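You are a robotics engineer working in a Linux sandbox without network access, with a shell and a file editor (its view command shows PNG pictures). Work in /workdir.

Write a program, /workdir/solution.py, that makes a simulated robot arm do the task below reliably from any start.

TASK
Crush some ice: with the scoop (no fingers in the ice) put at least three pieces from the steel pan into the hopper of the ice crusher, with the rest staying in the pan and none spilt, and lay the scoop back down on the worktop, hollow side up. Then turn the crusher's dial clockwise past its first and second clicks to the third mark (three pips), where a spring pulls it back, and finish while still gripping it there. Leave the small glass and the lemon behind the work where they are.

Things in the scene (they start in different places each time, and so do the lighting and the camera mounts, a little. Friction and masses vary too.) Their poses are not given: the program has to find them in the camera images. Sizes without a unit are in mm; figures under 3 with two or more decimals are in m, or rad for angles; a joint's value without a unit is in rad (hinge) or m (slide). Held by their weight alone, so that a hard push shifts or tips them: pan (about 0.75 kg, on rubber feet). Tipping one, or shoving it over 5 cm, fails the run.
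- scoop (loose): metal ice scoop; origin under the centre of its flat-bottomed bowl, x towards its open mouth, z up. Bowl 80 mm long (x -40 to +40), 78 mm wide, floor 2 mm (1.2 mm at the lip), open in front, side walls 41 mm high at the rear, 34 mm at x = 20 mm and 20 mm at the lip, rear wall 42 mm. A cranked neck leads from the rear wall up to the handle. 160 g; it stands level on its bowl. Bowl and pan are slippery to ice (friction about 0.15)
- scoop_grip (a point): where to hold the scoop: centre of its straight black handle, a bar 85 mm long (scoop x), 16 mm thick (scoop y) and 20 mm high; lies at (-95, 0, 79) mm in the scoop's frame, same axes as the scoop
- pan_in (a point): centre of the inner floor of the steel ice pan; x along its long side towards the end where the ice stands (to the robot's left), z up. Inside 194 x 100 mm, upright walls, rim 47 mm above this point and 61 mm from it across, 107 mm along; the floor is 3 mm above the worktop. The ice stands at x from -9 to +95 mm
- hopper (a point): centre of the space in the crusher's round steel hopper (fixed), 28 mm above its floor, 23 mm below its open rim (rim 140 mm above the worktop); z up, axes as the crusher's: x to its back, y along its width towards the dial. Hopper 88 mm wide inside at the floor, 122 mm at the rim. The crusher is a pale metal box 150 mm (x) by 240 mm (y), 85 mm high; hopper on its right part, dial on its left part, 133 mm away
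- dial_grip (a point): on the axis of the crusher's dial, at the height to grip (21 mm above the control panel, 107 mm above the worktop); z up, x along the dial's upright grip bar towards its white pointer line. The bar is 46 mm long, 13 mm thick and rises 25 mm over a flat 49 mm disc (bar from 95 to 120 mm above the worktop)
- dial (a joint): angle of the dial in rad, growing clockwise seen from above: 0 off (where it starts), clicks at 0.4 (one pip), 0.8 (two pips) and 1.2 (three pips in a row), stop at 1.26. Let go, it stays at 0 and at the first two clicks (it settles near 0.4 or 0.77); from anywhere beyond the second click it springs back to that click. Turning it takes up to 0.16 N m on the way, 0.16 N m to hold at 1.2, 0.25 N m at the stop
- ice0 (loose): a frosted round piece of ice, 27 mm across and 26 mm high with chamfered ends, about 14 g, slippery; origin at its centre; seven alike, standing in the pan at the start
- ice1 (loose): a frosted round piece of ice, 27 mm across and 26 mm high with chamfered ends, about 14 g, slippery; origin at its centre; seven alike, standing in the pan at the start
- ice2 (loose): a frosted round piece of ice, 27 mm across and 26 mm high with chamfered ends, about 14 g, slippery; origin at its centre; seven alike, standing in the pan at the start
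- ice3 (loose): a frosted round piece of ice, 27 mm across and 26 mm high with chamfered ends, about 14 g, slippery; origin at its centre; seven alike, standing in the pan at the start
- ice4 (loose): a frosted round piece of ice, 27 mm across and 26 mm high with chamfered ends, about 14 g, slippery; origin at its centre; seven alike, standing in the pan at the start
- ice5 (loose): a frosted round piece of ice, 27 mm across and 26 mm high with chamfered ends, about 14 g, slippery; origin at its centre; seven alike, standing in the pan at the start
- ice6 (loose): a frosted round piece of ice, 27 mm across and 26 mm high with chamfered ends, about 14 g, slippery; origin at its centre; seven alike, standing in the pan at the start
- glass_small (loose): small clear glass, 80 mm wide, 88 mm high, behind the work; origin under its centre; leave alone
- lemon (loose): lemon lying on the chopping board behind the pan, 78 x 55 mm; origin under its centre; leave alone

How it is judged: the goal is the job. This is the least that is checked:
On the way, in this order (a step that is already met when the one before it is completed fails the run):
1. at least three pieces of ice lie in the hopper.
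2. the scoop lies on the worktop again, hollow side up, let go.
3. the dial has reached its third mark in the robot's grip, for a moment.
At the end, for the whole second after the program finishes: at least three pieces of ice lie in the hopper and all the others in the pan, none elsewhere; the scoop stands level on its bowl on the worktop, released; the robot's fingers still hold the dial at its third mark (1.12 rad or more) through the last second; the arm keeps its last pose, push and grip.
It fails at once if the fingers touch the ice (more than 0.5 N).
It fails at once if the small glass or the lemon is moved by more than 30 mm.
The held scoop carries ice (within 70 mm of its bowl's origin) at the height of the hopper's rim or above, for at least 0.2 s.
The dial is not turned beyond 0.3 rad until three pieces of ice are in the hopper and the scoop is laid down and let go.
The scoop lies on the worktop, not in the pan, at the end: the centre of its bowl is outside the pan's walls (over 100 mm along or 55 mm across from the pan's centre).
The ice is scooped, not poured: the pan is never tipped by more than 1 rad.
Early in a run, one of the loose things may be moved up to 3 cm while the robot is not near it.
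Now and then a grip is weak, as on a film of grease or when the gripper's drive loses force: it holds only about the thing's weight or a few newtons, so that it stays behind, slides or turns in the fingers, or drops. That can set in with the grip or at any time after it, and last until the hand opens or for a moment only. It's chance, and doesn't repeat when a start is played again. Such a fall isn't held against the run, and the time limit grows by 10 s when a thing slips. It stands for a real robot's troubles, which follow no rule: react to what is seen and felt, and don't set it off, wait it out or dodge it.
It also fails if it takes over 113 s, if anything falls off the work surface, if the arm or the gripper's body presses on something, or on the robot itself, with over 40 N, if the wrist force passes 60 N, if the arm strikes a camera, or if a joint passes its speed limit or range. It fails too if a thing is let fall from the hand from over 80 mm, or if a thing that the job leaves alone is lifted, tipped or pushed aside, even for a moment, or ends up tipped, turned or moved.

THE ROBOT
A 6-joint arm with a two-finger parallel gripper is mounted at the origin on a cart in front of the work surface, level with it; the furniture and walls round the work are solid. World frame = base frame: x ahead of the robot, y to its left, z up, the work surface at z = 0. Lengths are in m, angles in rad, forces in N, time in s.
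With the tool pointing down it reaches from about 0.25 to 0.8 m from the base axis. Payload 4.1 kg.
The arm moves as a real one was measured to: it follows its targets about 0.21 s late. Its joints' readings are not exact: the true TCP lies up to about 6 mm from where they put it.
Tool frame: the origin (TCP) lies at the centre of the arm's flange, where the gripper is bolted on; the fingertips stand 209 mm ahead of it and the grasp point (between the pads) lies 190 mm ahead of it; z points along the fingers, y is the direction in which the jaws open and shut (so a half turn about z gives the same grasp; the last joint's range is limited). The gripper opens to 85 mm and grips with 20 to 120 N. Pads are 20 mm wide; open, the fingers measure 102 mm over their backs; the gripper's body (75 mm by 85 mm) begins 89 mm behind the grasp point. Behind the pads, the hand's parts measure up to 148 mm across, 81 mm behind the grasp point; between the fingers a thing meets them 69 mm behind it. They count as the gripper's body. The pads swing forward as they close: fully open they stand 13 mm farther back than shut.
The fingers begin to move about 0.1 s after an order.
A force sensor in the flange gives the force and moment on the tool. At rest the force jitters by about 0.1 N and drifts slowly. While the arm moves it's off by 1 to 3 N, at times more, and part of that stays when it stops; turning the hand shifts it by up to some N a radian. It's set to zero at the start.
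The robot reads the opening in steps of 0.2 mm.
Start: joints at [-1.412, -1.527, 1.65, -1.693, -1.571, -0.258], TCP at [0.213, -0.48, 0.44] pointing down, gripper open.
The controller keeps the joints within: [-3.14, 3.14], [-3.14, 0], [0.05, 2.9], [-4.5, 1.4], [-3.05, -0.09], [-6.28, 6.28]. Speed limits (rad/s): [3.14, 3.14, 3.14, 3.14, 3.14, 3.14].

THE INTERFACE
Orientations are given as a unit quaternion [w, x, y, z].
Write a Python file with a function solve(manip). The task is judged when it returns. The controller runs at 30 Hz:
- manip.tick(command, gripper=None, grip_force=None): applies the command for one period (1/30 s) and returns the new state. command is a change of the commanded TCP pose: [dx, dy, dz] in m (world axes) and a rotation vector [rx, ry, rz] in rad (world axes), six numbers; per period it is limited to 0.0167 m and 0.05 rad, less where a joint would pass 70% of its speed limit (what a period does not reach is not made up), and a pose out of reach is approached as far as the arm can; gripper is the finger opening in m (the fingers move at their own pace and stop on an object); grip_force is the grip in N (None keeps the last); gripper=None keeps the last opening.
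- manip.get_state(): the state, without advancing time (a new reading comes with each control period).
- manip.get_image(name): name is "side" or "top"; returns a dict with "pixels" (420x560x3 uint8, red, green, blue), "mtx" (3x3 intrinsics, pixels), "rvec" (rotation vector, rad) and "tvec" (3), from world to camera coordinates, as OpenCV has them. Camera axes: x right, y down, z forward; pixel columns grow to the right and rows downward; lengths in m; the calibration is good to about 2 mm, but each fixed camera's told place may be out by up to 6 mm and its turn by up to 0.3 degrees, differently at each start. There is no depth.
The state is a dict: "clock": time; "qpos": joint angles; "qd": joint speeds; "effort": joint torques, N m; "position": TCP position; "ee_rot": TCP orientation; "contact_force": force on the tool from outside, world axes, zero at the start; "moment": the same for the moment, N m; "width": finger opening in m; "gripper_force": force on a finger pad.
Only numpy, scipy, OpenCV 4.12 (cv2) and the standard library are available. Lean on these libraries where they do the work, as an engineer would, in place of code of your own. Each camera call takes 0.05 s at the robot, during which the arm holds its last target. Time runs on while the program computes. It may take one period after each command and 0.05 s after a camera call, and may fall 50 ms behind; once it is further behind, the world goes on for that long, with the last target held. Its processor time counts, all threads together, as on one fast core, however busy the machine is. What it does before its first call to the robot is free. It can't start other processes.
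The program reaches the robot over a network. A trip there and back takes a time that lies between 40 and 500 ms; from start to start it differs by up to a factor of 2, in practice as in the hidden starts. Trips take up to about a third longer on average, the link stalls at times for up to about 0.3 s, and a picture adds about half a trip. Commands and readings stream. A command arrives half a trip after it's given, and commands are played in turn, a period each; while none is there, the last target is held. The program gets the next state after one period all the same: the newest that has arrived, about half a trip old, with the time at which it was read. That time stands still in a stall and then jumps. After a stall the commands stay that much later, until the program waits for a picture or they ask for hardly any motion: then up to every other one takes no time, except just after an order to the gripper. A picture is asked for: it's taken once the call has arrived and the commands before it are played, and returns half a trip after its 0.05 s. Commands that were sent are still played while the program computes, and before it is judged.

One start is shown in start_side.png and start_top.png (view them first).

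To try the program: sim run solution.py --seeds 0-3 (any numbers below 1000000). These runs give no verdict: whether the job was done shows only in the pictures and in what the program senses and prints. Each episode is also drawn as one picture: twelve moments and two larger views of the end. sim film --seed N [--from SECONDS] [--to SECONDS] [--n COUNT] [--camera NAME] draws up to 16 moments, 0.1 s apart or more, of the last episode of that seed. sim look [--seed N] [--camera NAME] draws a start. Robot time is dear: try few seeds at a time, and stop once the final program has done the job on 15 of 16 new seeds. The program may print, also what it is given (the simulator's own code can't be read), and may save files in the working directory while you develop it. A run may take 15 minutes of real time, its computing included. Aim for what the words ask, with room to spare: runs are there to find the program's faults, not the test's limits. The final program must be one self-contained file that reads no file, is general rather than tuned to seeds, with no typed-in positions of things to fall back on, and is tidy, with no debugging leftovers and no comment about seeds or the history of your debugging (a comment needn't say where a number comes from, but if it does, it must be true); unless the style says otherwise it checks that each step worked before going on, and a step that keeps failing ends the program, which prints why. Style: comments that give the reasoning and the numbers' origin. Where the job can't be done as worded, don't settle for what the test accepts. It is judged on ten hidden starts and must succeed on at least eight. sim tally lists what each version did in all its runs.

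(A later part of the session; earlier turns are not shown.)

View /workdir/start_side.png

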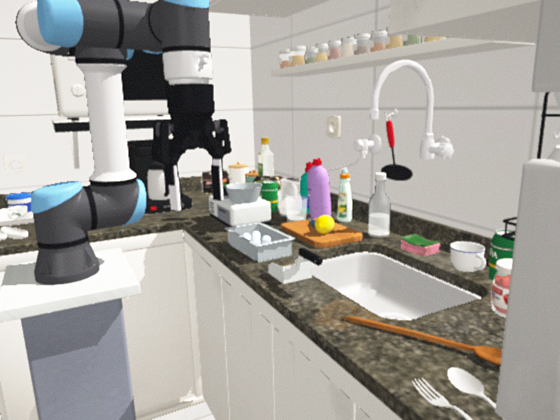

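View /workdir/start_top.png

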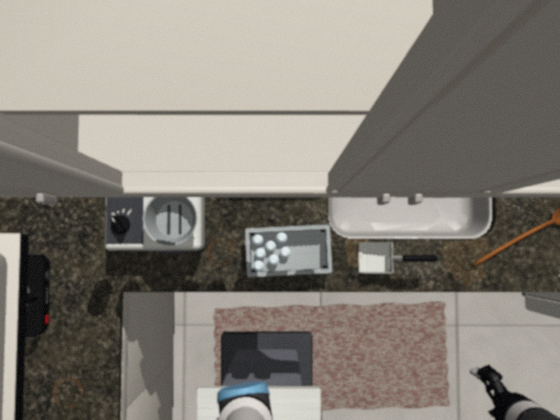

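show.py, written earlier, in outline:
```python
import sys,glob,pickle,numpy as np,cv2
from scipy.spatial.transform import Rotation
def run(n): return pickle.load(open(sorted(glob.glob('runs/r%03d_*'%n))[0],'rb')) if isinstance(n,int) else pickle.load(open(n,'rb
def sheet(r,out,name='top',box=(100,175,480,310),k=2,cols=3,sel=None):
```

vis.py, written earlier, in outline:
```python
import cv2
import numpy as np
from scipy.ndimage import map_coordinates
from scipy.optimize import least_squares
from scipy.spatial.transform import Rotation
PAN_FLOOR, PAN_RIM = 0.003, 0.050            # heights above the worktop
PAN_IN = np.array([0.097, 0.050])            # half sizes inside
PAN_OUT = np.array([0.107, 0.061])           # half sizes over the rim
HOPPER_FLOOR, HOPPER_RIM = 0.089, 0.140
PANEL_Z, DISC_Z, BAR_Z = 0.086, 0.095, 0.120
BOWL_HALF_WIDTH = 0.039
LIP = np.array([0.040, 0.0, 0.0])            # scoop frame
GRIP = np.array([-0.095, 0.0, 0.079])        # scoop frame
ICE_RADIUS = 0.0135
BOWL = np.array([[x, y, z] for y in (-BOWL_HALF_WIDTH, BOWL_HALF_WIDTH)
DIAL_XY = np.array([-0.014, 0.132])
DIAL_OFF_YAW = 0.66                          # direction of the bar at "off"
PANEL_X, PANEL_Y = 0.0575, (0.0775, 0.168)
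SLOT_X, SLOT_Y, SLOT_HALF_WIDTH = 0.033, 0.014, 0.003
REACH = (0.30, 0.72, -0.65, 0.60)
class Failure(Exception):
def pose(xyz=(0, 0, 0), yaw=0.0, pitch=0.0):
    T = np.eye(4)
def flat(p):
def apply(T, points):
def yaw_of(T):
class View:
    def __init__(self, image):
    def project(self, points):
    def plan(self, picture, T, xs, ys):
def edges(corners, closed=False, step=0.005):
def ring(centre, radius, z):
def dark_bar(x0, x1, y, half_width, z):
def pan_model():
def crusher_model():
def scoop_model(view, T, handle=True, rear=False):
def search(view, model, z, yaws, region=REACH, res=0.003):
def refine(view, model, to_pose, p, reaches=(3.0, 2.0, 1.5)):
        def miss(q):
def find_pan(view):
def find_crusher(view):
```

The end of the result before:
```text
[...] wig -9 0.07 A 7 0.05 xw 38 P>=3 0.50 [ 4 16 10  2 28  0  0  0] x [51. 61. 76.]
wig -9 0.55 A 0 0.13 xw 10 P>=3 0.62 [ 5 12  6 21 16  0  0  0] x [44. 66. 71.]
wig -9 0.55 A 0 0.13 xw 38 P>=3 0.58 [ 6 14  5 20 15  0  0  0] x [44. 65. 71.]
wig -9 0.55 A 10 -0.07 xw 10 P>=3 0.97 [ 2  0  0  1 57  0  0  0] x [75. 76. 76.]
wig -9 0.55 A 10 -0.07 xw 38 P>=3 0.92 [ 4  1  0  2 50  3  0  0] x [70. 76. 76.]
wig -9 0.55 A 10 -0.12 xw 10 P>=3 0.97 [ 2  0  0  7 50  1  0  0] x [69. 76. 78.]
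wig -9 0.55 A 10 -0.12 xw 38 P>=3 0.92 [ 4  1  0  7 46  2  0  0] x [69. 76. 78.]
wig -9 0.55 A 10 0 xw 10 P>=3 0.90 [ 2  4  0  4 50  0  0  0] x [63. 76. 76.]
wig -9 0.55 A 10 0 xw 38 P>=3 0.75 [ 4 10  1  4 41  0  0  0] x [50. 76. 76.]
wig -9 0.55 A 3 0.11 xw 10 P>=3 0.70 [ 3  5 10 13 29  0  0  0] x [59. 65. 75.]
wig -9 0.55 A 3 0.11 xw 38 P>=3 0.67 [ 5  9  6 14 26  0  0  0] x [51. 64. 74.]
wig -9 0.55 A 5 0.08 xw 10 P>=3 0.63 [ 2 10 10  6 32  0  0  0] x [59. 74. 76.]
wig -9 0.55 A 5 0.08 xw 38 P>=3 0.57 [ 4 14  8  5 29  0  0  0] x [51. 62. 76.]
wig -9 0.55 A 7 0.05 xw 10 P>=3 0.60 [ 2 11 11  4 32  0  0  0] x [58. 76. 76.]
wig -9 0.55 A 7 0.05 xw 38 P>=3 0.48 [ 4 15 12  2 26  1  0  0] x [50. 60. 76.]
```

```bash
cd /workdir; cat > e2.py <<'E'

DOWN=np.diag([-1.,1,-1,1])
def finger_shift(view, hand):
    """along offset of the fingertips seen"""
    s=np.arange(-0.030,0.030,0.0005)
    fwd=-hand[:3,0].copy(); fwd[2]=0; fwd/=np.linalg.norm(fwd)
    prof=0
    for y in (-0.0115,0.0115):
        uv=view.project(apply(hand,[-0.010,y,0.019])+s[:,None]*fwd)
        prof=prof+map_coordinates(view.grey,[uv[:,1],uv[:,0]],order=1)/2
    d=prof[:-8]-prof[8:]
    k=d.argmax(); w=np.maximum(d-.6*d[k],0)*(abs(np.arange(len(d))-k)<8)
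    return (w*s[4:-4]).sum()/w.sum(), d[k], fwd
def mean(m,k,n=6): return np.mean([l[k] for l in m.log[-n:]],0)
def solve(m):
    a=Arm(m); v=a.look()
    cr=flat(find_crusher(v)[0]); sc=flat(find_scoop(v)[0])
    G=pose(GRIP,0,-0.25)@DOWN
    a.move(pose((0,0,0.06))@sc@G); a.settle()
    sc=flat(find_scoop(a.look())[0])
    a.move(sc@G,speed=.15); a.settle(); m.mark('close')
    sc2=flat(find_scoop(a.look())[0])
    if np.linalg.norm((sc2@G-sc@G)[:3,3])>.006: a.move(sc2@G); a.settle()
    a.wait(1.2,gripper=0.0,grip_force=100); v=a.look(); print(a.state['width'],a.state['gripper_force'])
    home=a.target; nom=home@np.linalg.inv(G)
    p=find_scoop(v)[0]; yaw=yaw_of(nom)
    p,q=refine(v,scoop_model(v,flat(p)),lambda p:flat((*p,yaw)),p[:2])
    d=np.linalg.inv(nom)[:3,:3]@(np.r_[p,0]-nom[:3,3])
    e,c,fwd=finger_shift(v,pose(nom[:3,1]*d[1])@home)
    print('seen-nominal',d,q,'finger',e,c)
    if c<10: e=0
    bias=pose(-nom[:3,1]*d[1]-fwd*e)
    S=np.linalg.inv(G)@pose((d[0]-e,0,0)); L=S@pose(LIP)
    pan=bias@flat(find_pan(v)[0]); cr=bias@cr
    m.mark('lift')
    a.move(pose((0,0,.07))@home,speed=.15)
    a.move(pan@pose((-.022,-.004,.075),0,.6),L); m.mark('enter')
    a.move(pan@pose((-.020,-.006,.012),0,.6),L,speed=.1); 
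    a.move(pan@pose((.008,-.007,.0065),0,.10),L,speed=.08,spin=.5); a.settle(); a.wait(.2)
    m.mark('touch'); lat=pan[:3,1]
    M0=mean(m,'moment')@lat
    for i in range(120):
        a.step(pose((0,0,-.004*DT))@a.target)
        dm=M0-mean(m,'moment',2)@lat
        if dm>.08: break
    z=(a.measured()@L)[2,3]+dm/300; print('floor',z)
    a.move(pan@pose((.008,-.007,z),0,.10),L); a.look()
    m.mark('stroke')
    x=.008;t=0
    while t<12:
        t+=DT
        F=(mean(m,'moment',3)@lat-M0)/.27
        if x<.076: x+=DT*np.clip(np.interp(x,[.03,.04],[.015,.009])*(1-F/2.5),-.004,.015)
        else: break
        w=np.clip(1.3*np.sin(2*np.pi*t/1.6-.55),-1,1)
        a.step(pan@pose((x,.0100*w,z),.07*w,.10)@np.linalg.inv(L))
    print('x',x,'t',t); a.wait(.3); v=a.look(); m.mark('tilt')
    print('pan moved',np.linalg.inv(pan)@bias@flat(find_pan(v)[0])[:,3])
    a.move(pan@pose((x-.002,0,z+.03),0,-.25),L,speed=.05,spin=.35)
    a.move(pan@pose((x-.015,0,.175),0,-.25),L,speed=.15); a.settle(); a.look(); m.mark('carry')
    H=pose(cr[:3,3],np.pi/2)
    a.move(H@pose((-.025,0,.175),0,-.25),L,speed=.2); m.mark('pour')
    a.move(H@pose((-.025,0,.150),0,0.05),L,speed=.1,spin=.5)
    a.move(H@pose((-.025,0,.144),0,0.55),L,speed=.1,spin=.3); a.wait(.6); a.look('side')
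    a.move(H@pose((-.025,0,.175),0,0.0),L); m.mark('back')
    a.move(pose((0,0,.14))@home); a.settle(); a.look()
    a.move(pose((0,0,.015))@home,speed=.2)
    a.move(pose((0,0,.001))@home,speed=.03); a.settle(); m.mark('release')
    a.wait(.8,gripper=.055); a.move(pose((0,0,.14))@home); v=a.look()
    print(find_scoop(v))
    D=cr@pose((*DIAL_XY,.103+.019),DIAL_OFF_YAW)@DOWN
    m.mark('todial')
    a.move(pose((0,0,.09))@D,speed=.3)
    a.move(D,speed=.1); a.settle(); a.wait(.2); a.look('side'); M0=mean(m,'moment'); m.mark('dial')
    a.wait(.8,gripper=0,grip_force=40); print(a.state['width'])
    c=D[:3,3].copy(); ang=0
    for i in range(int(8/DT)):
        M=mean(m,'moment',3)-M0; F=np.array([-M[1],M[0],0])/.2
        c+=np.clip(F*.0001,-.003,.003)*DT
        if i>30 and ang<1.33 and M[2]<.45: ang+=DT*(.35 if ang<1.1 else .12)
        T=pose(yaw=-ang)@D; T[:3,3]=c; a.step(T)
    print('ang',ang,'shift',c-D[:3,3],M,a.state['width']); a.look('side'); a.look()
E
cat vis.py arm.py e2.py log.py > t.py; sim run t.py --seeds 0-1
```

```text
seed 0: ran (60.14 s, 1.18 s of it while the program computed)
  peaks (forces smoothed over 0.04 s; joint_speed as a share of its limit): {'wrist_N': 17.92, 'joint_speed': 0.34}
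  printed:
    0.010428 101.14158737579601
    seen-nominal [ 7.94253202e-04 -4.50719123e-03  4.16485557e-17] 0.611764705882353 finger -0.004317642522874592 23.897743
    floor 0.0035240838111382563
    x 0.07605983765922111 t 8.566666666666647
    pan moved [ 0.04772664 -0.00121014  0.          1.        ]
    (array([ 0.49754596, -0.30651897,  1.51930655]), np.float64(0.788235294117647))
    0.009954
    ang 1.3323333333333356 shift [-0.00032758 -0.01066583  0.        ] [-0.09477954 -0.13313798  0.80068063] 0.009954
    runs/r002_8539.pkl
seed 1: ran (60.16 s, 1.23 s of it while the program computed)
  peaks (forces smoothed over 0.04 s; joint_speed as a share of its limit): {'wrist_N': 11.92, 'joint_speed': 0.27}
  printed:
    0.015642 6.9194296002388
    seen-nominal [ 4.80446628e-04  1.43425812e-03 -4.35354961e-20] 0.6470588235294118 finger 0.002646836659791695 16.489174
    floor -0.00786190383588108
    x 0.07617308498065355 t 6.299999999999987
    pan moved [ 5.49395775e-02 -6.92943632e-05  0.00000000e+00  1.00000000e+00]
    (array([ 0.50337666, -0.27634788,  1.34477512]), np.float64(0.7529411764705882))
    0.009954
    ang 1.3323333333333356 shift [ 0.00238086 -0.00584915  0.        ] [-0.10976114 -0.08364634  0.74595724] 0.009954
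    runs/r001_1195.pkl
seed 0 drawn, picture: /workdir/pics/film_9_0.png
seed 1 drawn, picture: /workdir/pics/film_9_1.png
2 run
```

```bash
cd /workdir; python3 -c "
from show import *
r=run(2);sheet(r,'/tmp/a.png',box=(100,185,490,300),k=2.6,cols=2);plot(r,'/tmp/b.png')
r=run(1);sheet(r,'/tmp/c.png',box=(100,185,490,300),k=2.6,cols=2);plot(r,'/tmp/d.png')"
```

View /tmp/a.png

View /tmp/b.png

View /tmp/c.png

View /tmp/d.png

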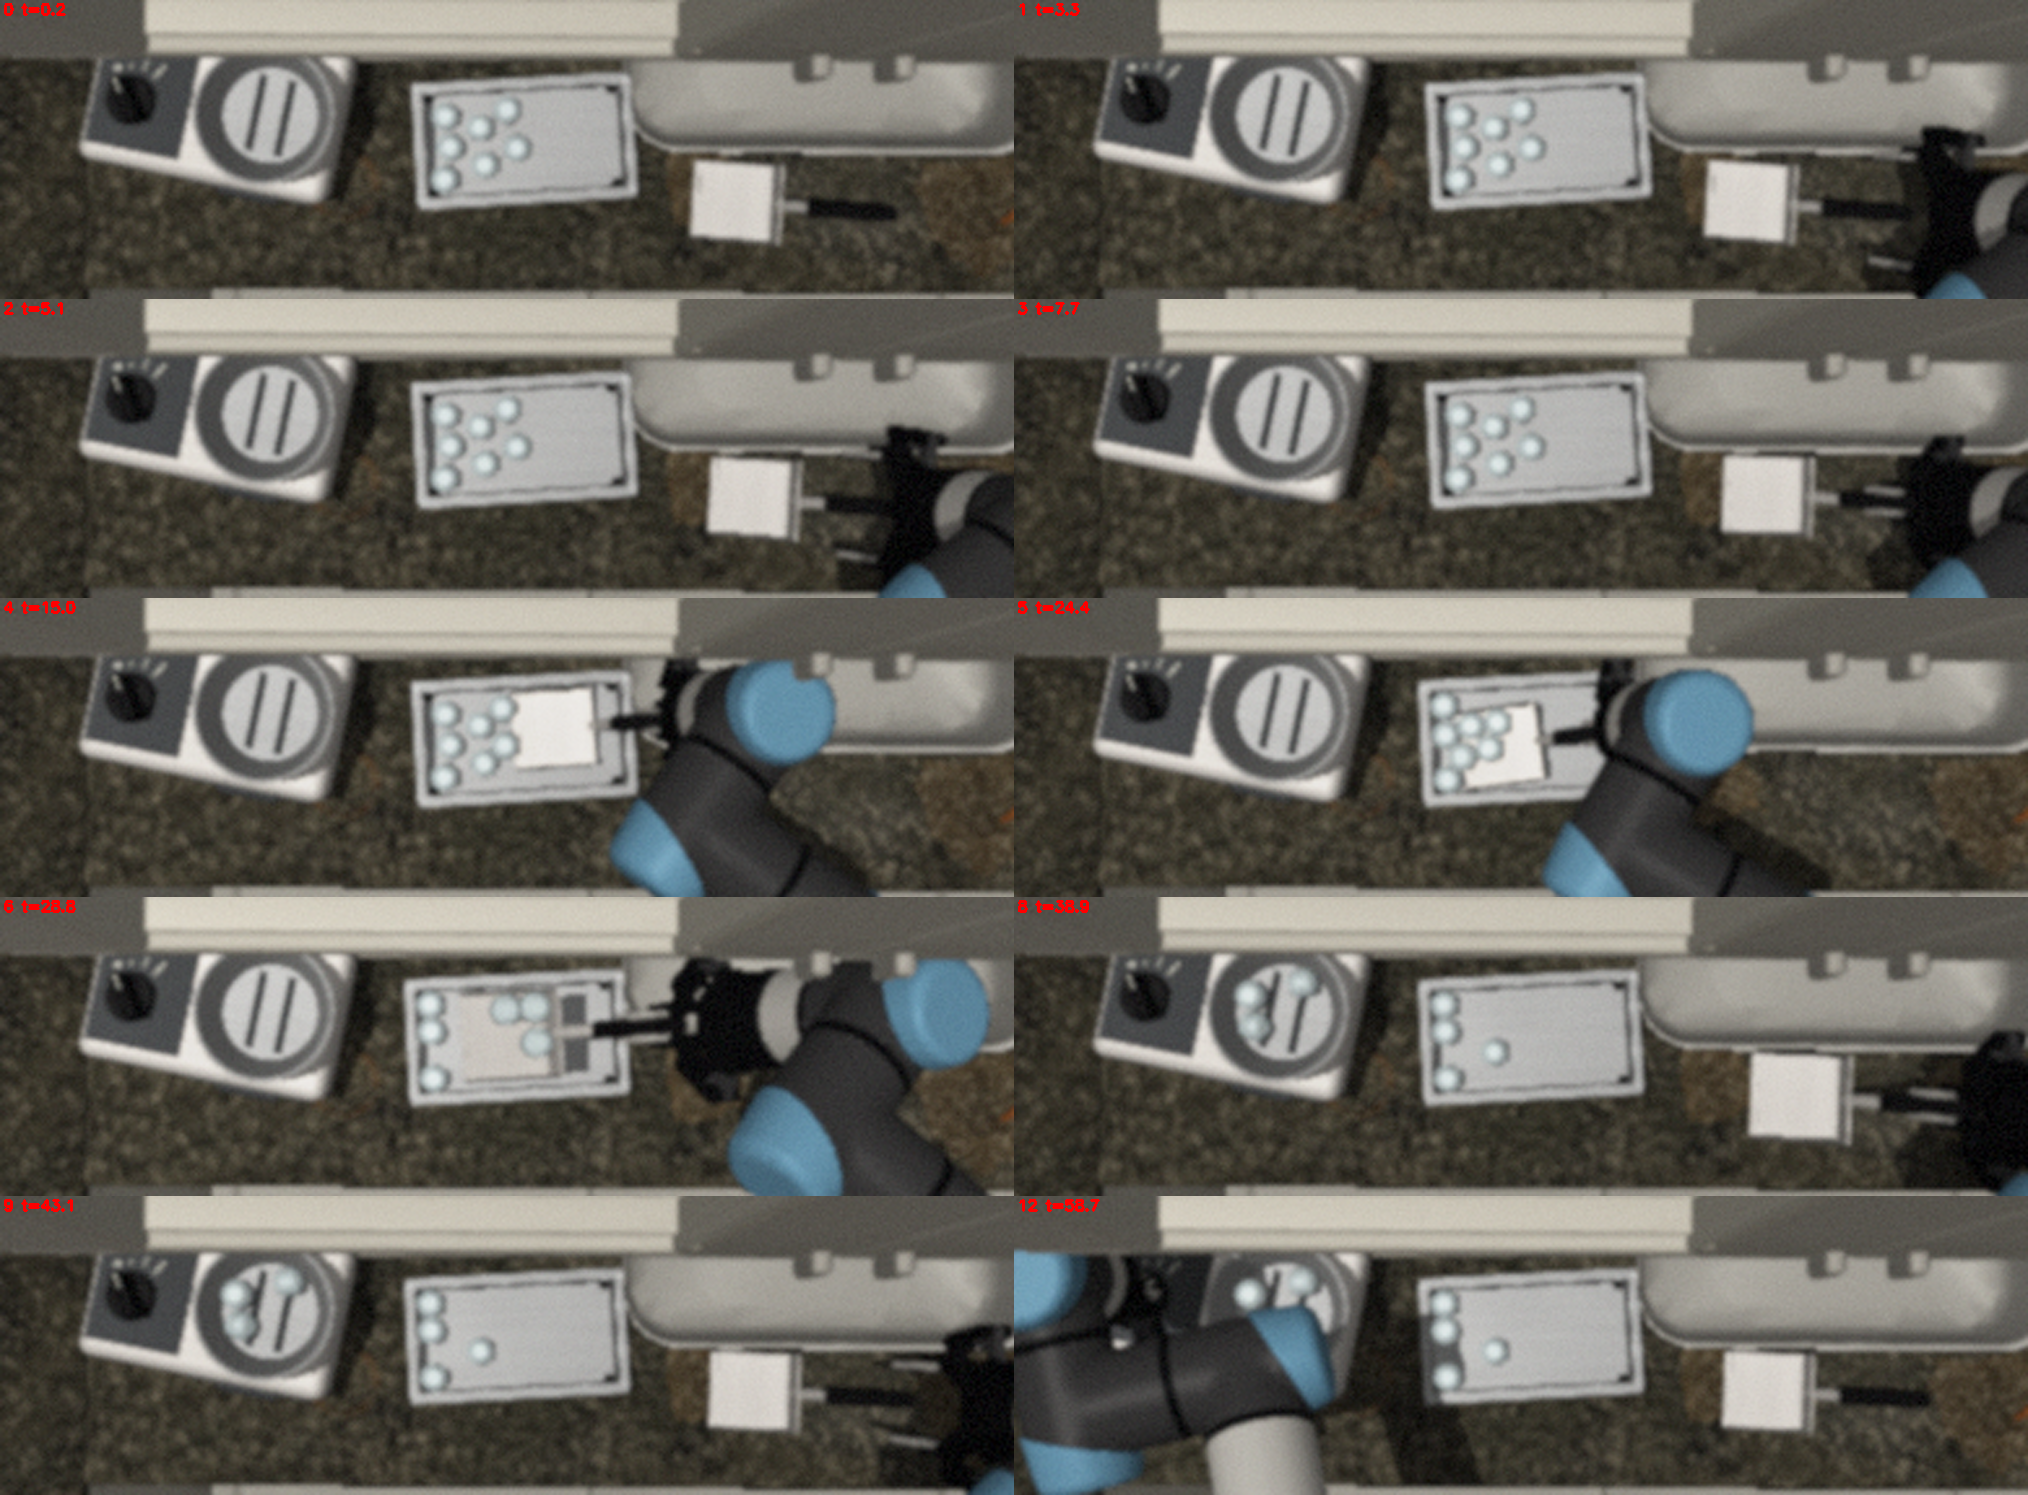

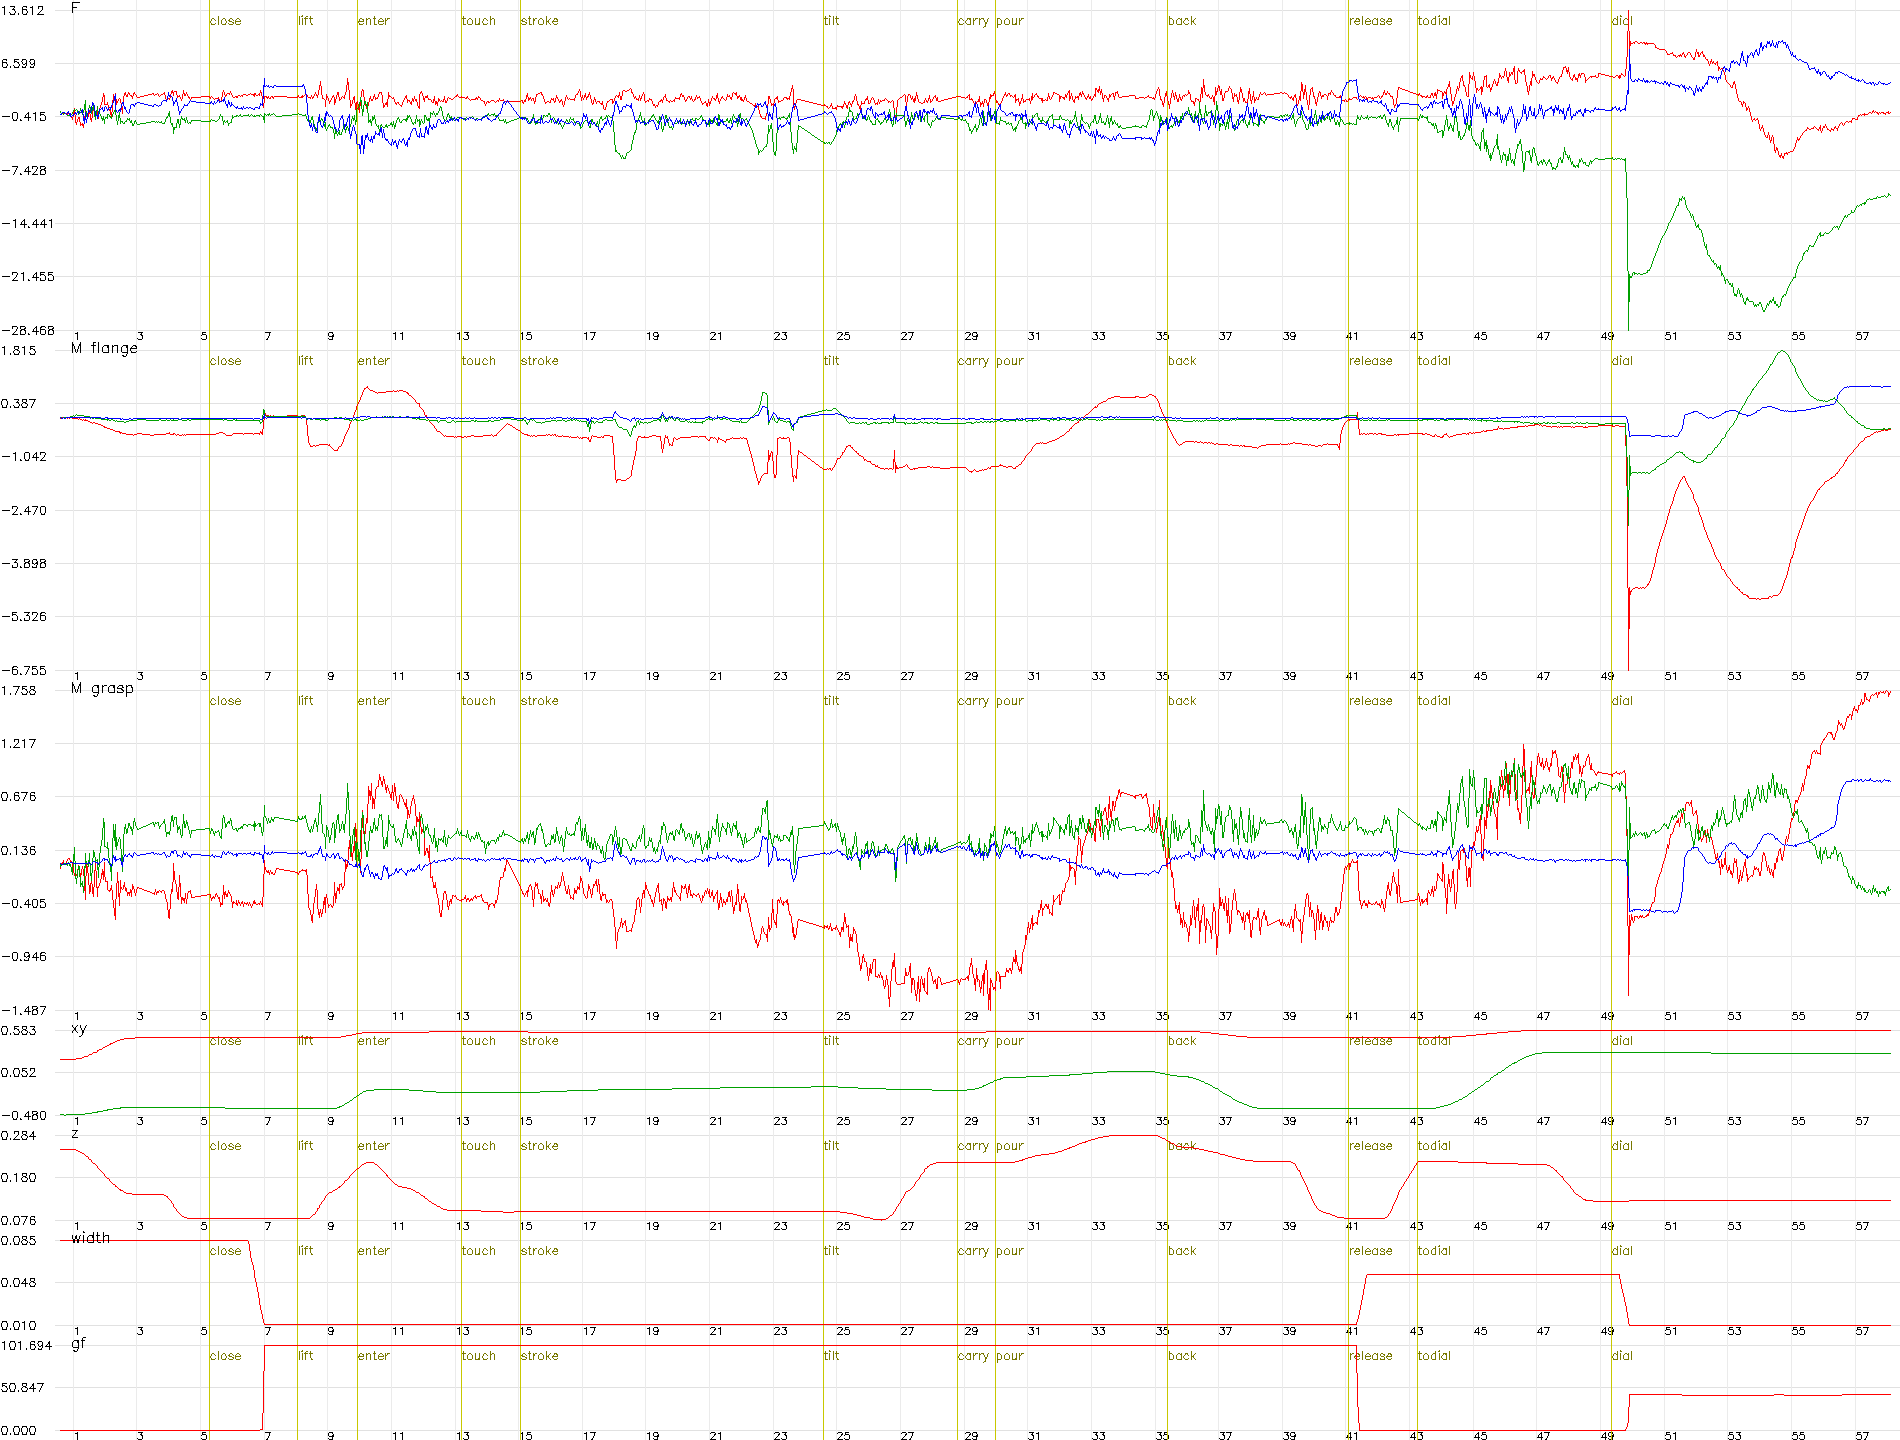

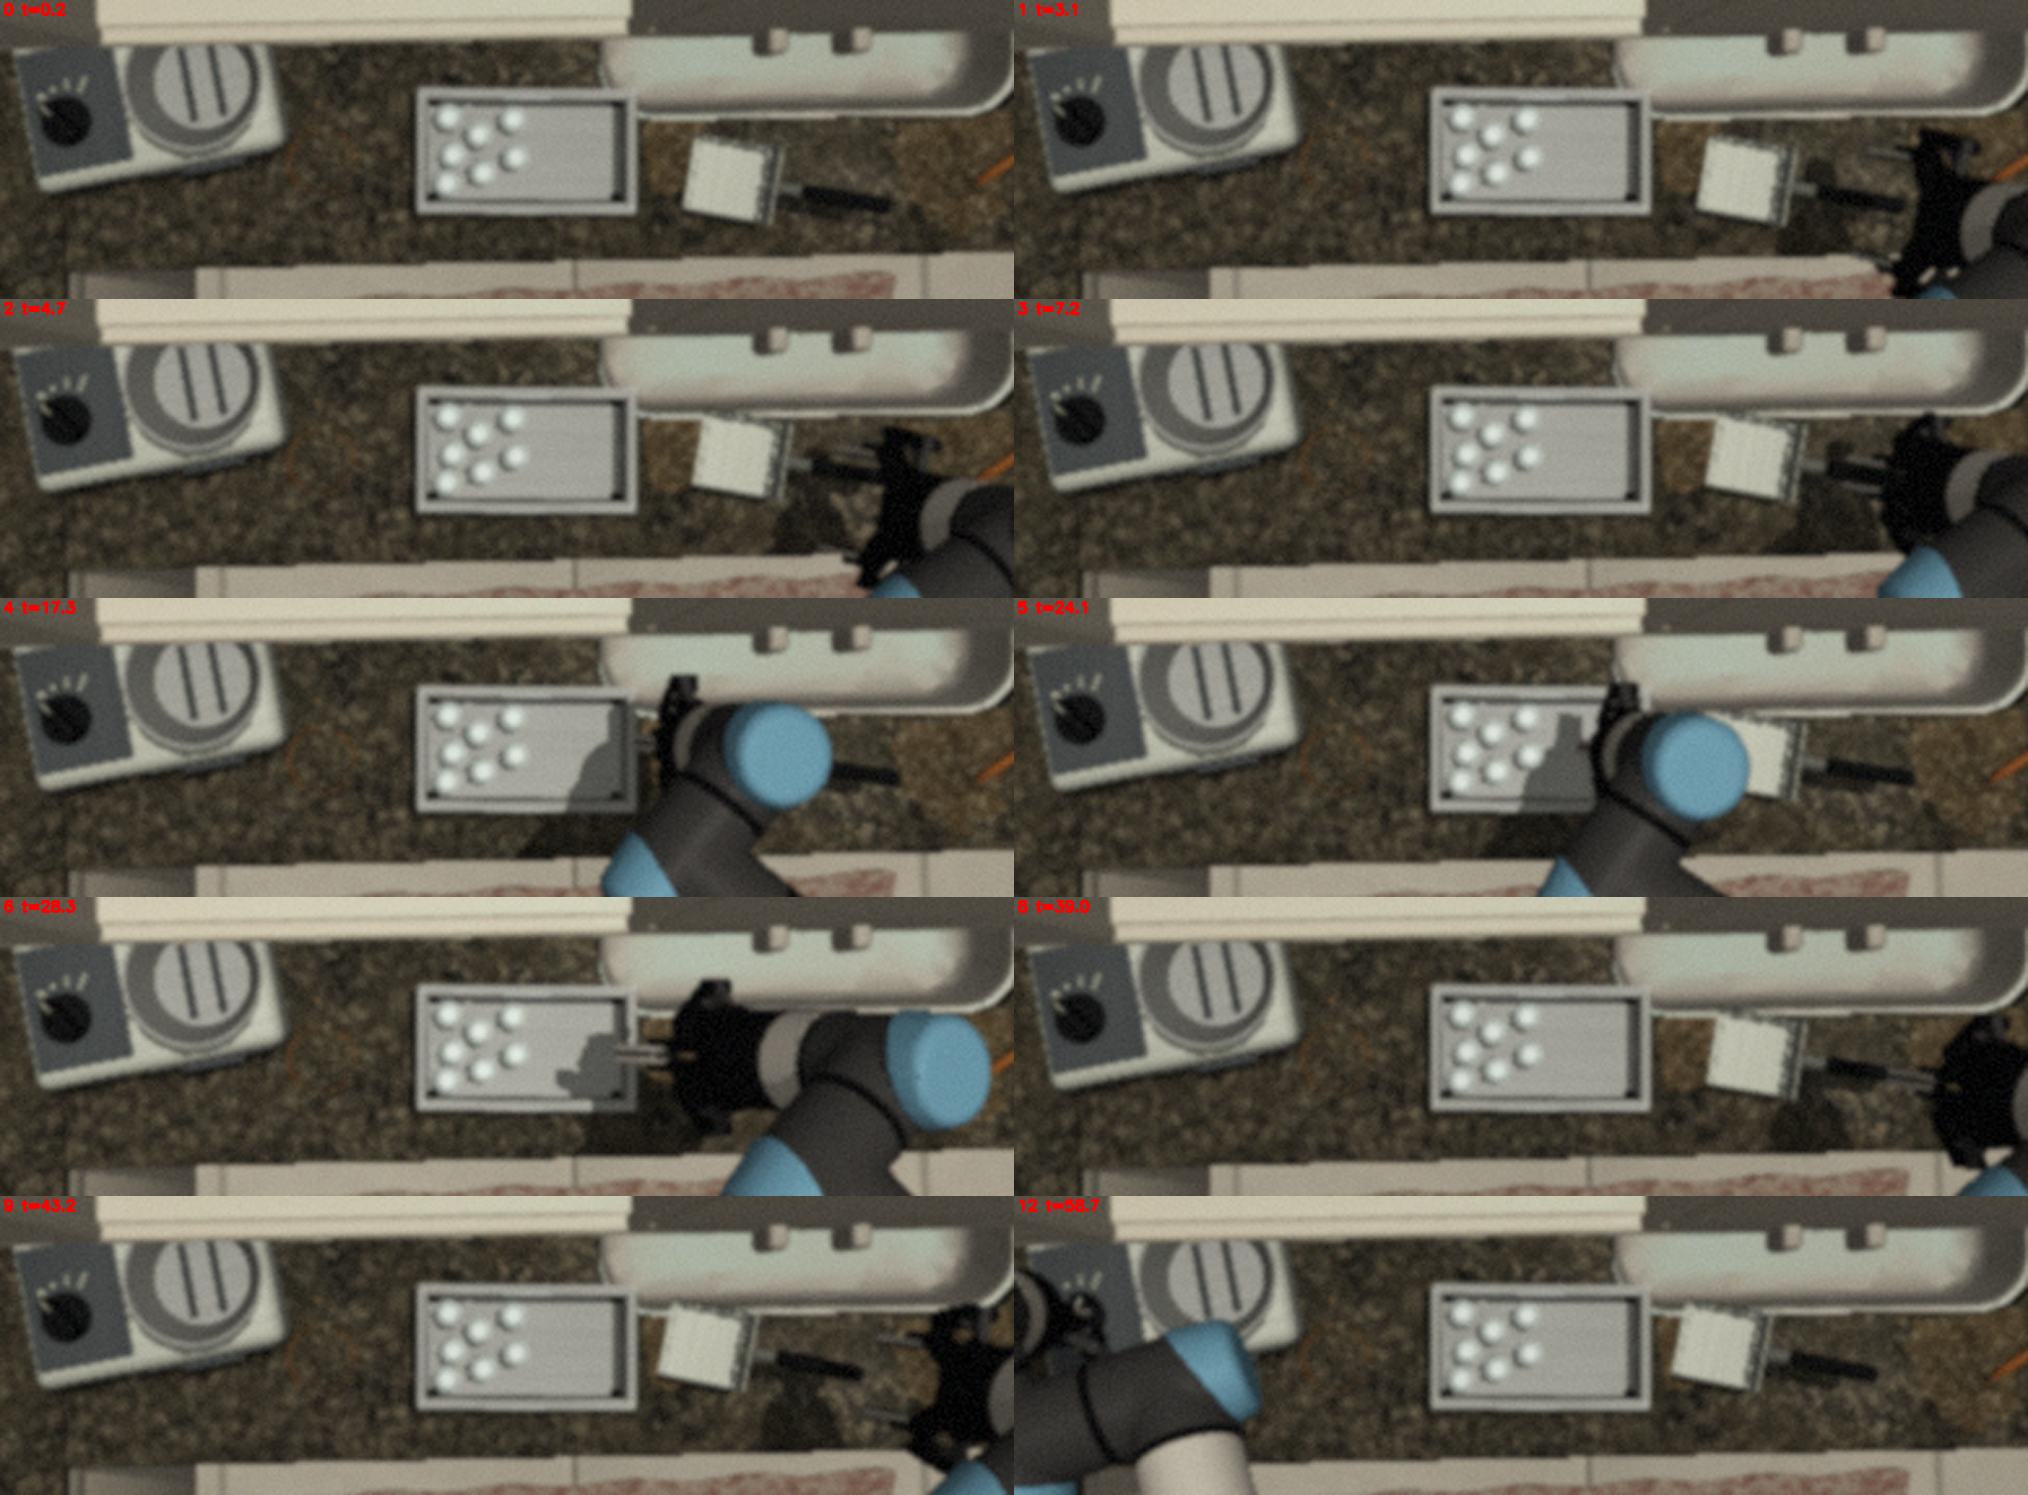

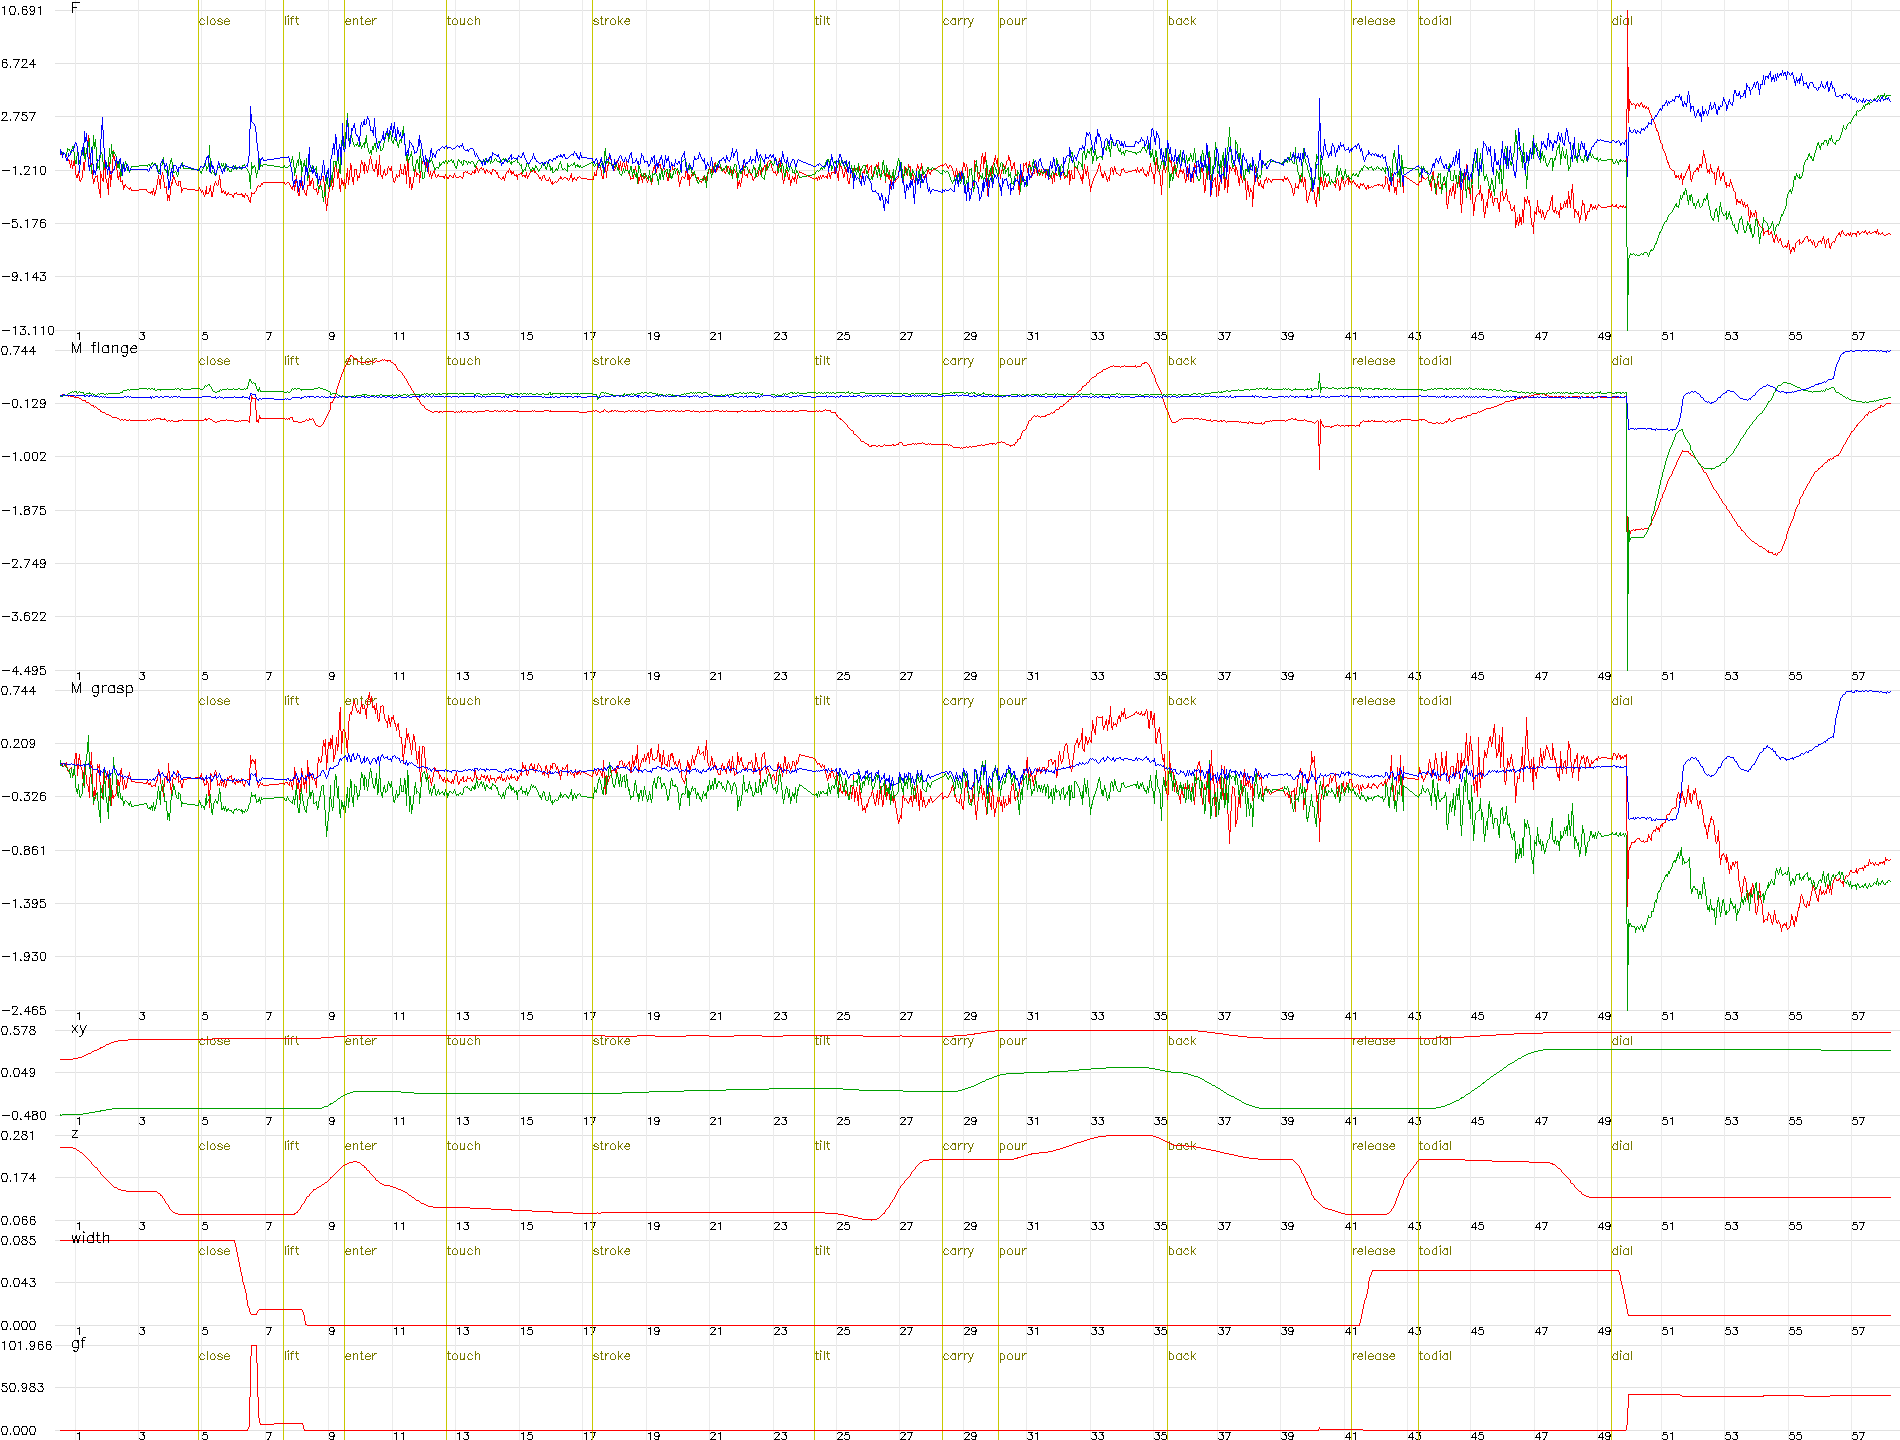

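```bash
cd /workdir; cat > an.py <<'E'
from show import *
from vis import *
def arr(r):
    L=r['log'];g=lambda k:np.array([l[k] for l in L])
    return g,g('clock'),Rotation.from_quat(g('ee_rot'),scalar_first=True).as_matrix()
if __name__=='__main__':
  for n in (1,2):
    r=run(n);g,t,R=arr(r);M=g('moment')
    m=(t>9)&(t<48) if n==1 else ((t<6.5)|((t>43)&(t<49)))
    # tool frame: M = c x g_tool + b
    Mt=np.einsum('nji,nj->ni',R,M);gt=-R[:,2,:]
    A=np.zeros((len(t),3,6))
    for k in range(3): A[:,:,k]=np.cross(np.eye(3)[k],gt);A[:,k,3+k]=1
    x=np.linalg.lstsq(A[m].reshape(-1,6),Mt[m].ravel(),rcond=None)[0];res=Mt-A@x
    print(x.round(3),res[m].std(0))
    for q in np.arange(1,49,1.): print(q,res[(t>q)&(t<q+1)].mean(0).round(3),res[(t>q)&(t<q+1)].std(0).round(3),end=' | ' if q%2 else '\n')
    k0=[k for k,s in r['marks'] if s=='dial'][0]
    yaw=np.unwrap(np.arctan2(R[:,1,0],R[:,0,0]));ang=yaw[k0]-yaw
    print([(round(float(ang[k]),3),round(float(M[k,2]-M[k0,2]),2)) for k in range(k0+55,len(t),4)])
E
python3 an.py
```

```text
[-0.172  0.005  1.72  -0.019 -0.157  0.021] [0.01070689 0.03680135 0.00834021]
1.0 [-0.007 -0.02  -0.004] [0.025 0.007 0.01 ] | 2.0 [ 0.037 -0.025  0.009] [0.019 0.008 0.005]
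3.0 [ 0.002 -0.025  0.01 ] [0.007 0.012 0.007] | 4.0 [ 0.001 -0.007  0.01 ] [0.007 0.01  0.008]
5.0 [-0.001 -0.015  0.013] [0.037 0.008 0.008] | 6.0 [-0.034 -0.078  0.021] [0.081 0.132 0.018]
7.0 [ 0.028 -0.033  0.03 ] [0.025 0.027 0.007] | 8.0 [0.006 0.038 0.009] [0.007 0.06  0.008]
9.0 [ 0.002 -0.027  0.003] [0.009 0.059 0.007] | 10.0 [-0.009  0.024 -0.005] [0.006 0.017 0.006]
11.0 [-0.007  0.005 -0.   ] [0.008 0.009 0.006] | 12.0 [-0.003  0.006  0.   ] [0.006 0.011 0.006]
13.0 [-0.001 -0.006  0.001] [0.009 0.008 0.006] | 14.0 [-0.001 -0.014  0.001] [0.006 0.007 0.007]
15.0 [ 0.    -0.012  0.005] [0.008 0.005 0.006] | 16.0 [-0.003 -0.006  0.005] [0.005 0.006 0.006]
17.0 [ 0.005 -0.011 -0.003] [0.029 0.011 0.007] | 18.0 [ 0.001 -0.009 -0.006] [0.007 0.007 0.008]
19.0 [ 0.002 -0.015 -0.006] [0.006 0.006 0.007] | 20.0 [-0.    -0.01  -0.001] [0.006 0.009 0.007]
21.0 [ 0.003 -0.01  -0.004] [0.007 0.007 0.009] | 22.0 [ 0.001 -0.01  -0.004] [0.006 0.005 0.01 ]
23.0 [-0.    -0.009 -0.   ] [0.005 0.005 0.007] | 24.0 [-0.001 -0.026  0.001] [0.006 0.013 0.006]
25.0 [ 0.003 -0.01  -0.002] [0.007 0.014 0.008] | 26.0 [ 0.009  0.004 -0.004] [0.005 0.014 0.006]
27.0 [ 0.012 -0.02  -0.008] [0.005 0.012 0.005] | 28.0 [ 0.001  0.013 -0.008] [0.01  0.026 0.006]
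29.0 [ 0.004  0.004 -0.006] [0.009 0.02  0.007] | 30.0 [ 0.015 -0.009 -0.005] [0.008 0.031 0.008]
31.0 [-0.    -0.017 -0.001] [0.006 0.023 0.009] | 32.0 [-0.005  0.007 -0.002] [0.006 0.009 0.005]
33.0 [-0.009  0.013 -0.002] [0.007 0.009 0.006] | 34.0 [-0.005 -0.009 -0.005] [0.005 0.037 0.005]
35.0 [-0.     0.014  0.001] [0.007 0.039 0.007] | 36.0 [ 0.006 -0.041  0.001] [0.007 0.015 0.006]
37.0 [0.    0.001 0.004] [0.006 0.015 0.007] | 38.0 [0.002 0.02  0.006] [0.008 0.018 0.009]
39.0 [ 0.003 -0.015  0.005] [0.006 0.012 0.008] | 40.0 [-0.002  0.084  0.004] [0.022 0.141 0.007]
41.0 [-0.002  0.039  0.006] [0.011 0.039 0.006] | 42.0 [ 0.002 -0.002  0.004] [0.006 0.012 0.006]
43.0 [ 0.007  0.009 -0.   ] [0.006 0.026 0.006] | 44.0 [0.004 0.028 0.003] [0.007 0.011 0.008]
45.0 [-0.003  0.009  0.004] [0.007 0.007 0.006] | 46.0 [-0.016 -0.006  0.006] [0.007 0.006 0.009]
47.0 [-0.012  0.011  0.011] [0.012 0.02  0.007] | 48.0 [-0.001  0.03   0.013] [0.007 0.006 0.005]
[(0.001, -0.54), (0.001, -0.53), (0.007, -0.45), (0.033, -0.09), (0.077, 0.06), (0.119, 0.07), (0.168, 0.09), (0.214, 0.04), (0.261, -0.03), (0.308, -0.08), (0.349, -0.09), (0.401, -0.05), (0.448, -0.0), (0.495, 0.08), (0.541, 0.1), (0.588, 0.09), (0.635, 0.03), (0.681, -0.03), (0.728, -0.04), (0.772, -0.03), (0.815, 0.02), (0.865, 0.1), (0.915, 0.17), (0.961, 0.21), (1.005, 0.17), (1.049, 0.15), (1.094, 0.07), (1.118, 0.08), (1.135, 0.07), (1.152, 0.09), (1.17, 0.1), (1.185, 0.11), (1.2, 0.13), (1.216, 0.16), (1.232, 0.18), (1.249, 0.21), (1.264, 0.23), (1.281, 0.26), (1.297, 0.29), (1.312, 0.38), (1.325, 0.64), (1.33, 0.72), (1.331, 0.75), (1.332, 0.76), (1.332, 0.76), (1.332, 0.76), (1.332, 0.76), (1.332, 0.75), (1.332, 0.76), (1.332, 0.75), (1.332, 0.76), (1.332, 0.75), (1.332, 0.76)]
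[-0.409 -0.046  2.013  0.179 -0.435 -0.017] [0.09633924 0.02656257 0.01319692]
1.0 [-0.154  0.004  0.018] [0.041 0.011 0.005] | 2.0 [-0.032 -0.014  0.013] [0.027 0.008 0.005]
3.0 [-0.042 -0.023  0.006] [0.009 0.013 0.004] | 4.0 [-0.044 -0.016  0.004] [0.008 0.015 0.005]
5.0 [-0.051 -0.022  0.007] [0.011 0.028 0.005] | 6.0 [-0.052 -0.043  0.003] [0.054 0.044 0.016]
7.0 [-0.188 -0.509  0.011] [0.051 0.025 0.013] | 8.0 [-0.087  0.002  0.011] [0.053 0.351 0.01 ]
9.0 [-0.078  0.288  0.018] [0.018 0.135 0.009] | 10.0 [-0.086 -0.     0.029] [0.029 0.07  0.006]
11.0 [-0.099  0.037  0.026] [0.014 0.027 0.008] | 12.0 [-0.073  0.212  0.011] [0.015 0.046 0.008]
13.0 [-0.063  0.233  0.012] [0.009 0.014 0.008] | 14.0 [-0.1    0.104  0.009] [0.023 0.116 0.006]
15.0 [-0.07   0.199  0.018] [0.032 0.032 0.008] | 16.0 [-0.08   0.234  0.013] [0.025 0.027 0.01 ]
17.0 [-0.069  0.268  0.02 ] [0.072 0.063 0.028] | 18.0 [ 0.084  0.987 -0.014] [0.128 0.488 0.049]
19.0 [-0.112  0.303  0.002] [0.054 0.112 0.029] | 20.0 [-0.078  0.261  0.019] [0.041 0.026 0.012]
21.0 [-0.095  0.298  0.011] [0.046 0.031 0.016] | 22.0 [-0.402  0.82  -0.018] [0.359 0.437 0.073]
23.0 [-0.059  0.694  0.047] [0.081 0.466 0.087] | 24.0 [-0.53   1.057 -0.022] [0.019 0.035 0.007]
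25.0 [-0.159  0.466 -0.01 ] [0.127 0.131 0.016] | 26.0 [-0.087  0.463 -0.007] [0.035 0.093 0.01 ]
27.0 [-0.071  0.446 -0.007] [0.014 0.035 0.01 ] | 28.0 [-0.066  0.455 -0.013] [0.008 0.009 0.007]
29.0 [-0.069  0.501 -0.003] [0.017 0.045 0.011] | 30.0 [-0.055  0.43  -0.001] [0.013 0.041 0.012]
31.0 [-0.072  0.308  0.012] [0.012 0.024 0.01 ] | 32.0 [-0.082  0.208  0.022] [0.013 0.057 0.009]
33.0 [-0.088  0.08   0.025] [0.009 0.021 0.007] | 34.0 [-0.091  0.051  0.028] [0.008 0.042 0.006]
35.0 [-0.068  0.187  0.012] [0.017 0.108 0.008] | 36.0 [-0.047  0.206 -0.002] [0.011 0.022 0.006]
37.0 [-0.054  0.279  0.003] [0.009 0.019 0.006] | 38.0 [-0.047  0.296  0.001] [0.01  0.035 0.006]
39.0 [-0.04   0.245  0.003] [0.009 0.021 0.007] | 40.0 [-0.061  0.186  0.004] [0.04  0.178 0.007]
41.0 [-0.101 -0.184  0.005] [0.064 0.191 0.01 ] | 42.0 [-0.045 -0.007  0.002] [0.006 0.018 0.006]
43.0 [-0.052  0.001  0.005] [0.013 0.031 0.005] | 44.0 [-0.023  0.042  0.001] [0.019 0.022 0.007]
45.0 [ 0.047  0.024 -0.011] [0.02  0.017 0.008] | 46.0 [ 0.1   -0.003 -0.013] [0.011 0.017 0.006]
47.0 [ 0.139 -0.005 -0.014] [0.019 0.013 0.008] | 48.0 [ 0.146 -0.004 -0.016] [0.01  0.014 0.006]
[(0.001, -0.51), (0.001, -0.53), (0.002, -0.5), (0.019, -0.28), (0.048, 0.05), (0.105, 0.12), (0.142, 0.14), (0.188, 0.12), (0.244, 0.04), (0.288, -0.02), (0.335, -0.03), (0.384, 0.01), (0.425, 0.05), (0.478, 0.12), (0.521, 0.17), (0.568, 0.18), (0.615, 0.13), (0.658, 0.08), (0.711, 0.03), (0.746, 0.04), (0.801, 0.1), (0.845, 0.17), (0.892, 0.25), (0.941, 0.27), (0.99, 0.27), (1.035, 0.22), (1.079, 0.18), (1.109, 0.16), (1.127, 0.15), (1.144, 0.15), (1.162, 0.15), (1.178, 0.17), (1.195, 0.18), (1.207, 0.2), (1.227, 0.24), (1.243, 0.25), (1.256, 0.28), (1.273, 0.3), (1.291, 0.32), (1.307, 0.38), (1.319, 0.6), (1.328, 0.75), (1.331, 0.8), (1.331, 0.81), (1.332, 0.81), (1.332, 0.82), (1.332, 0.81), (1.332, 0.81), (1.332, 0.81), (1.332, 0.82), (1.332, 0.8), (1.332, 0.81), (1.332, 0.8)]
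```

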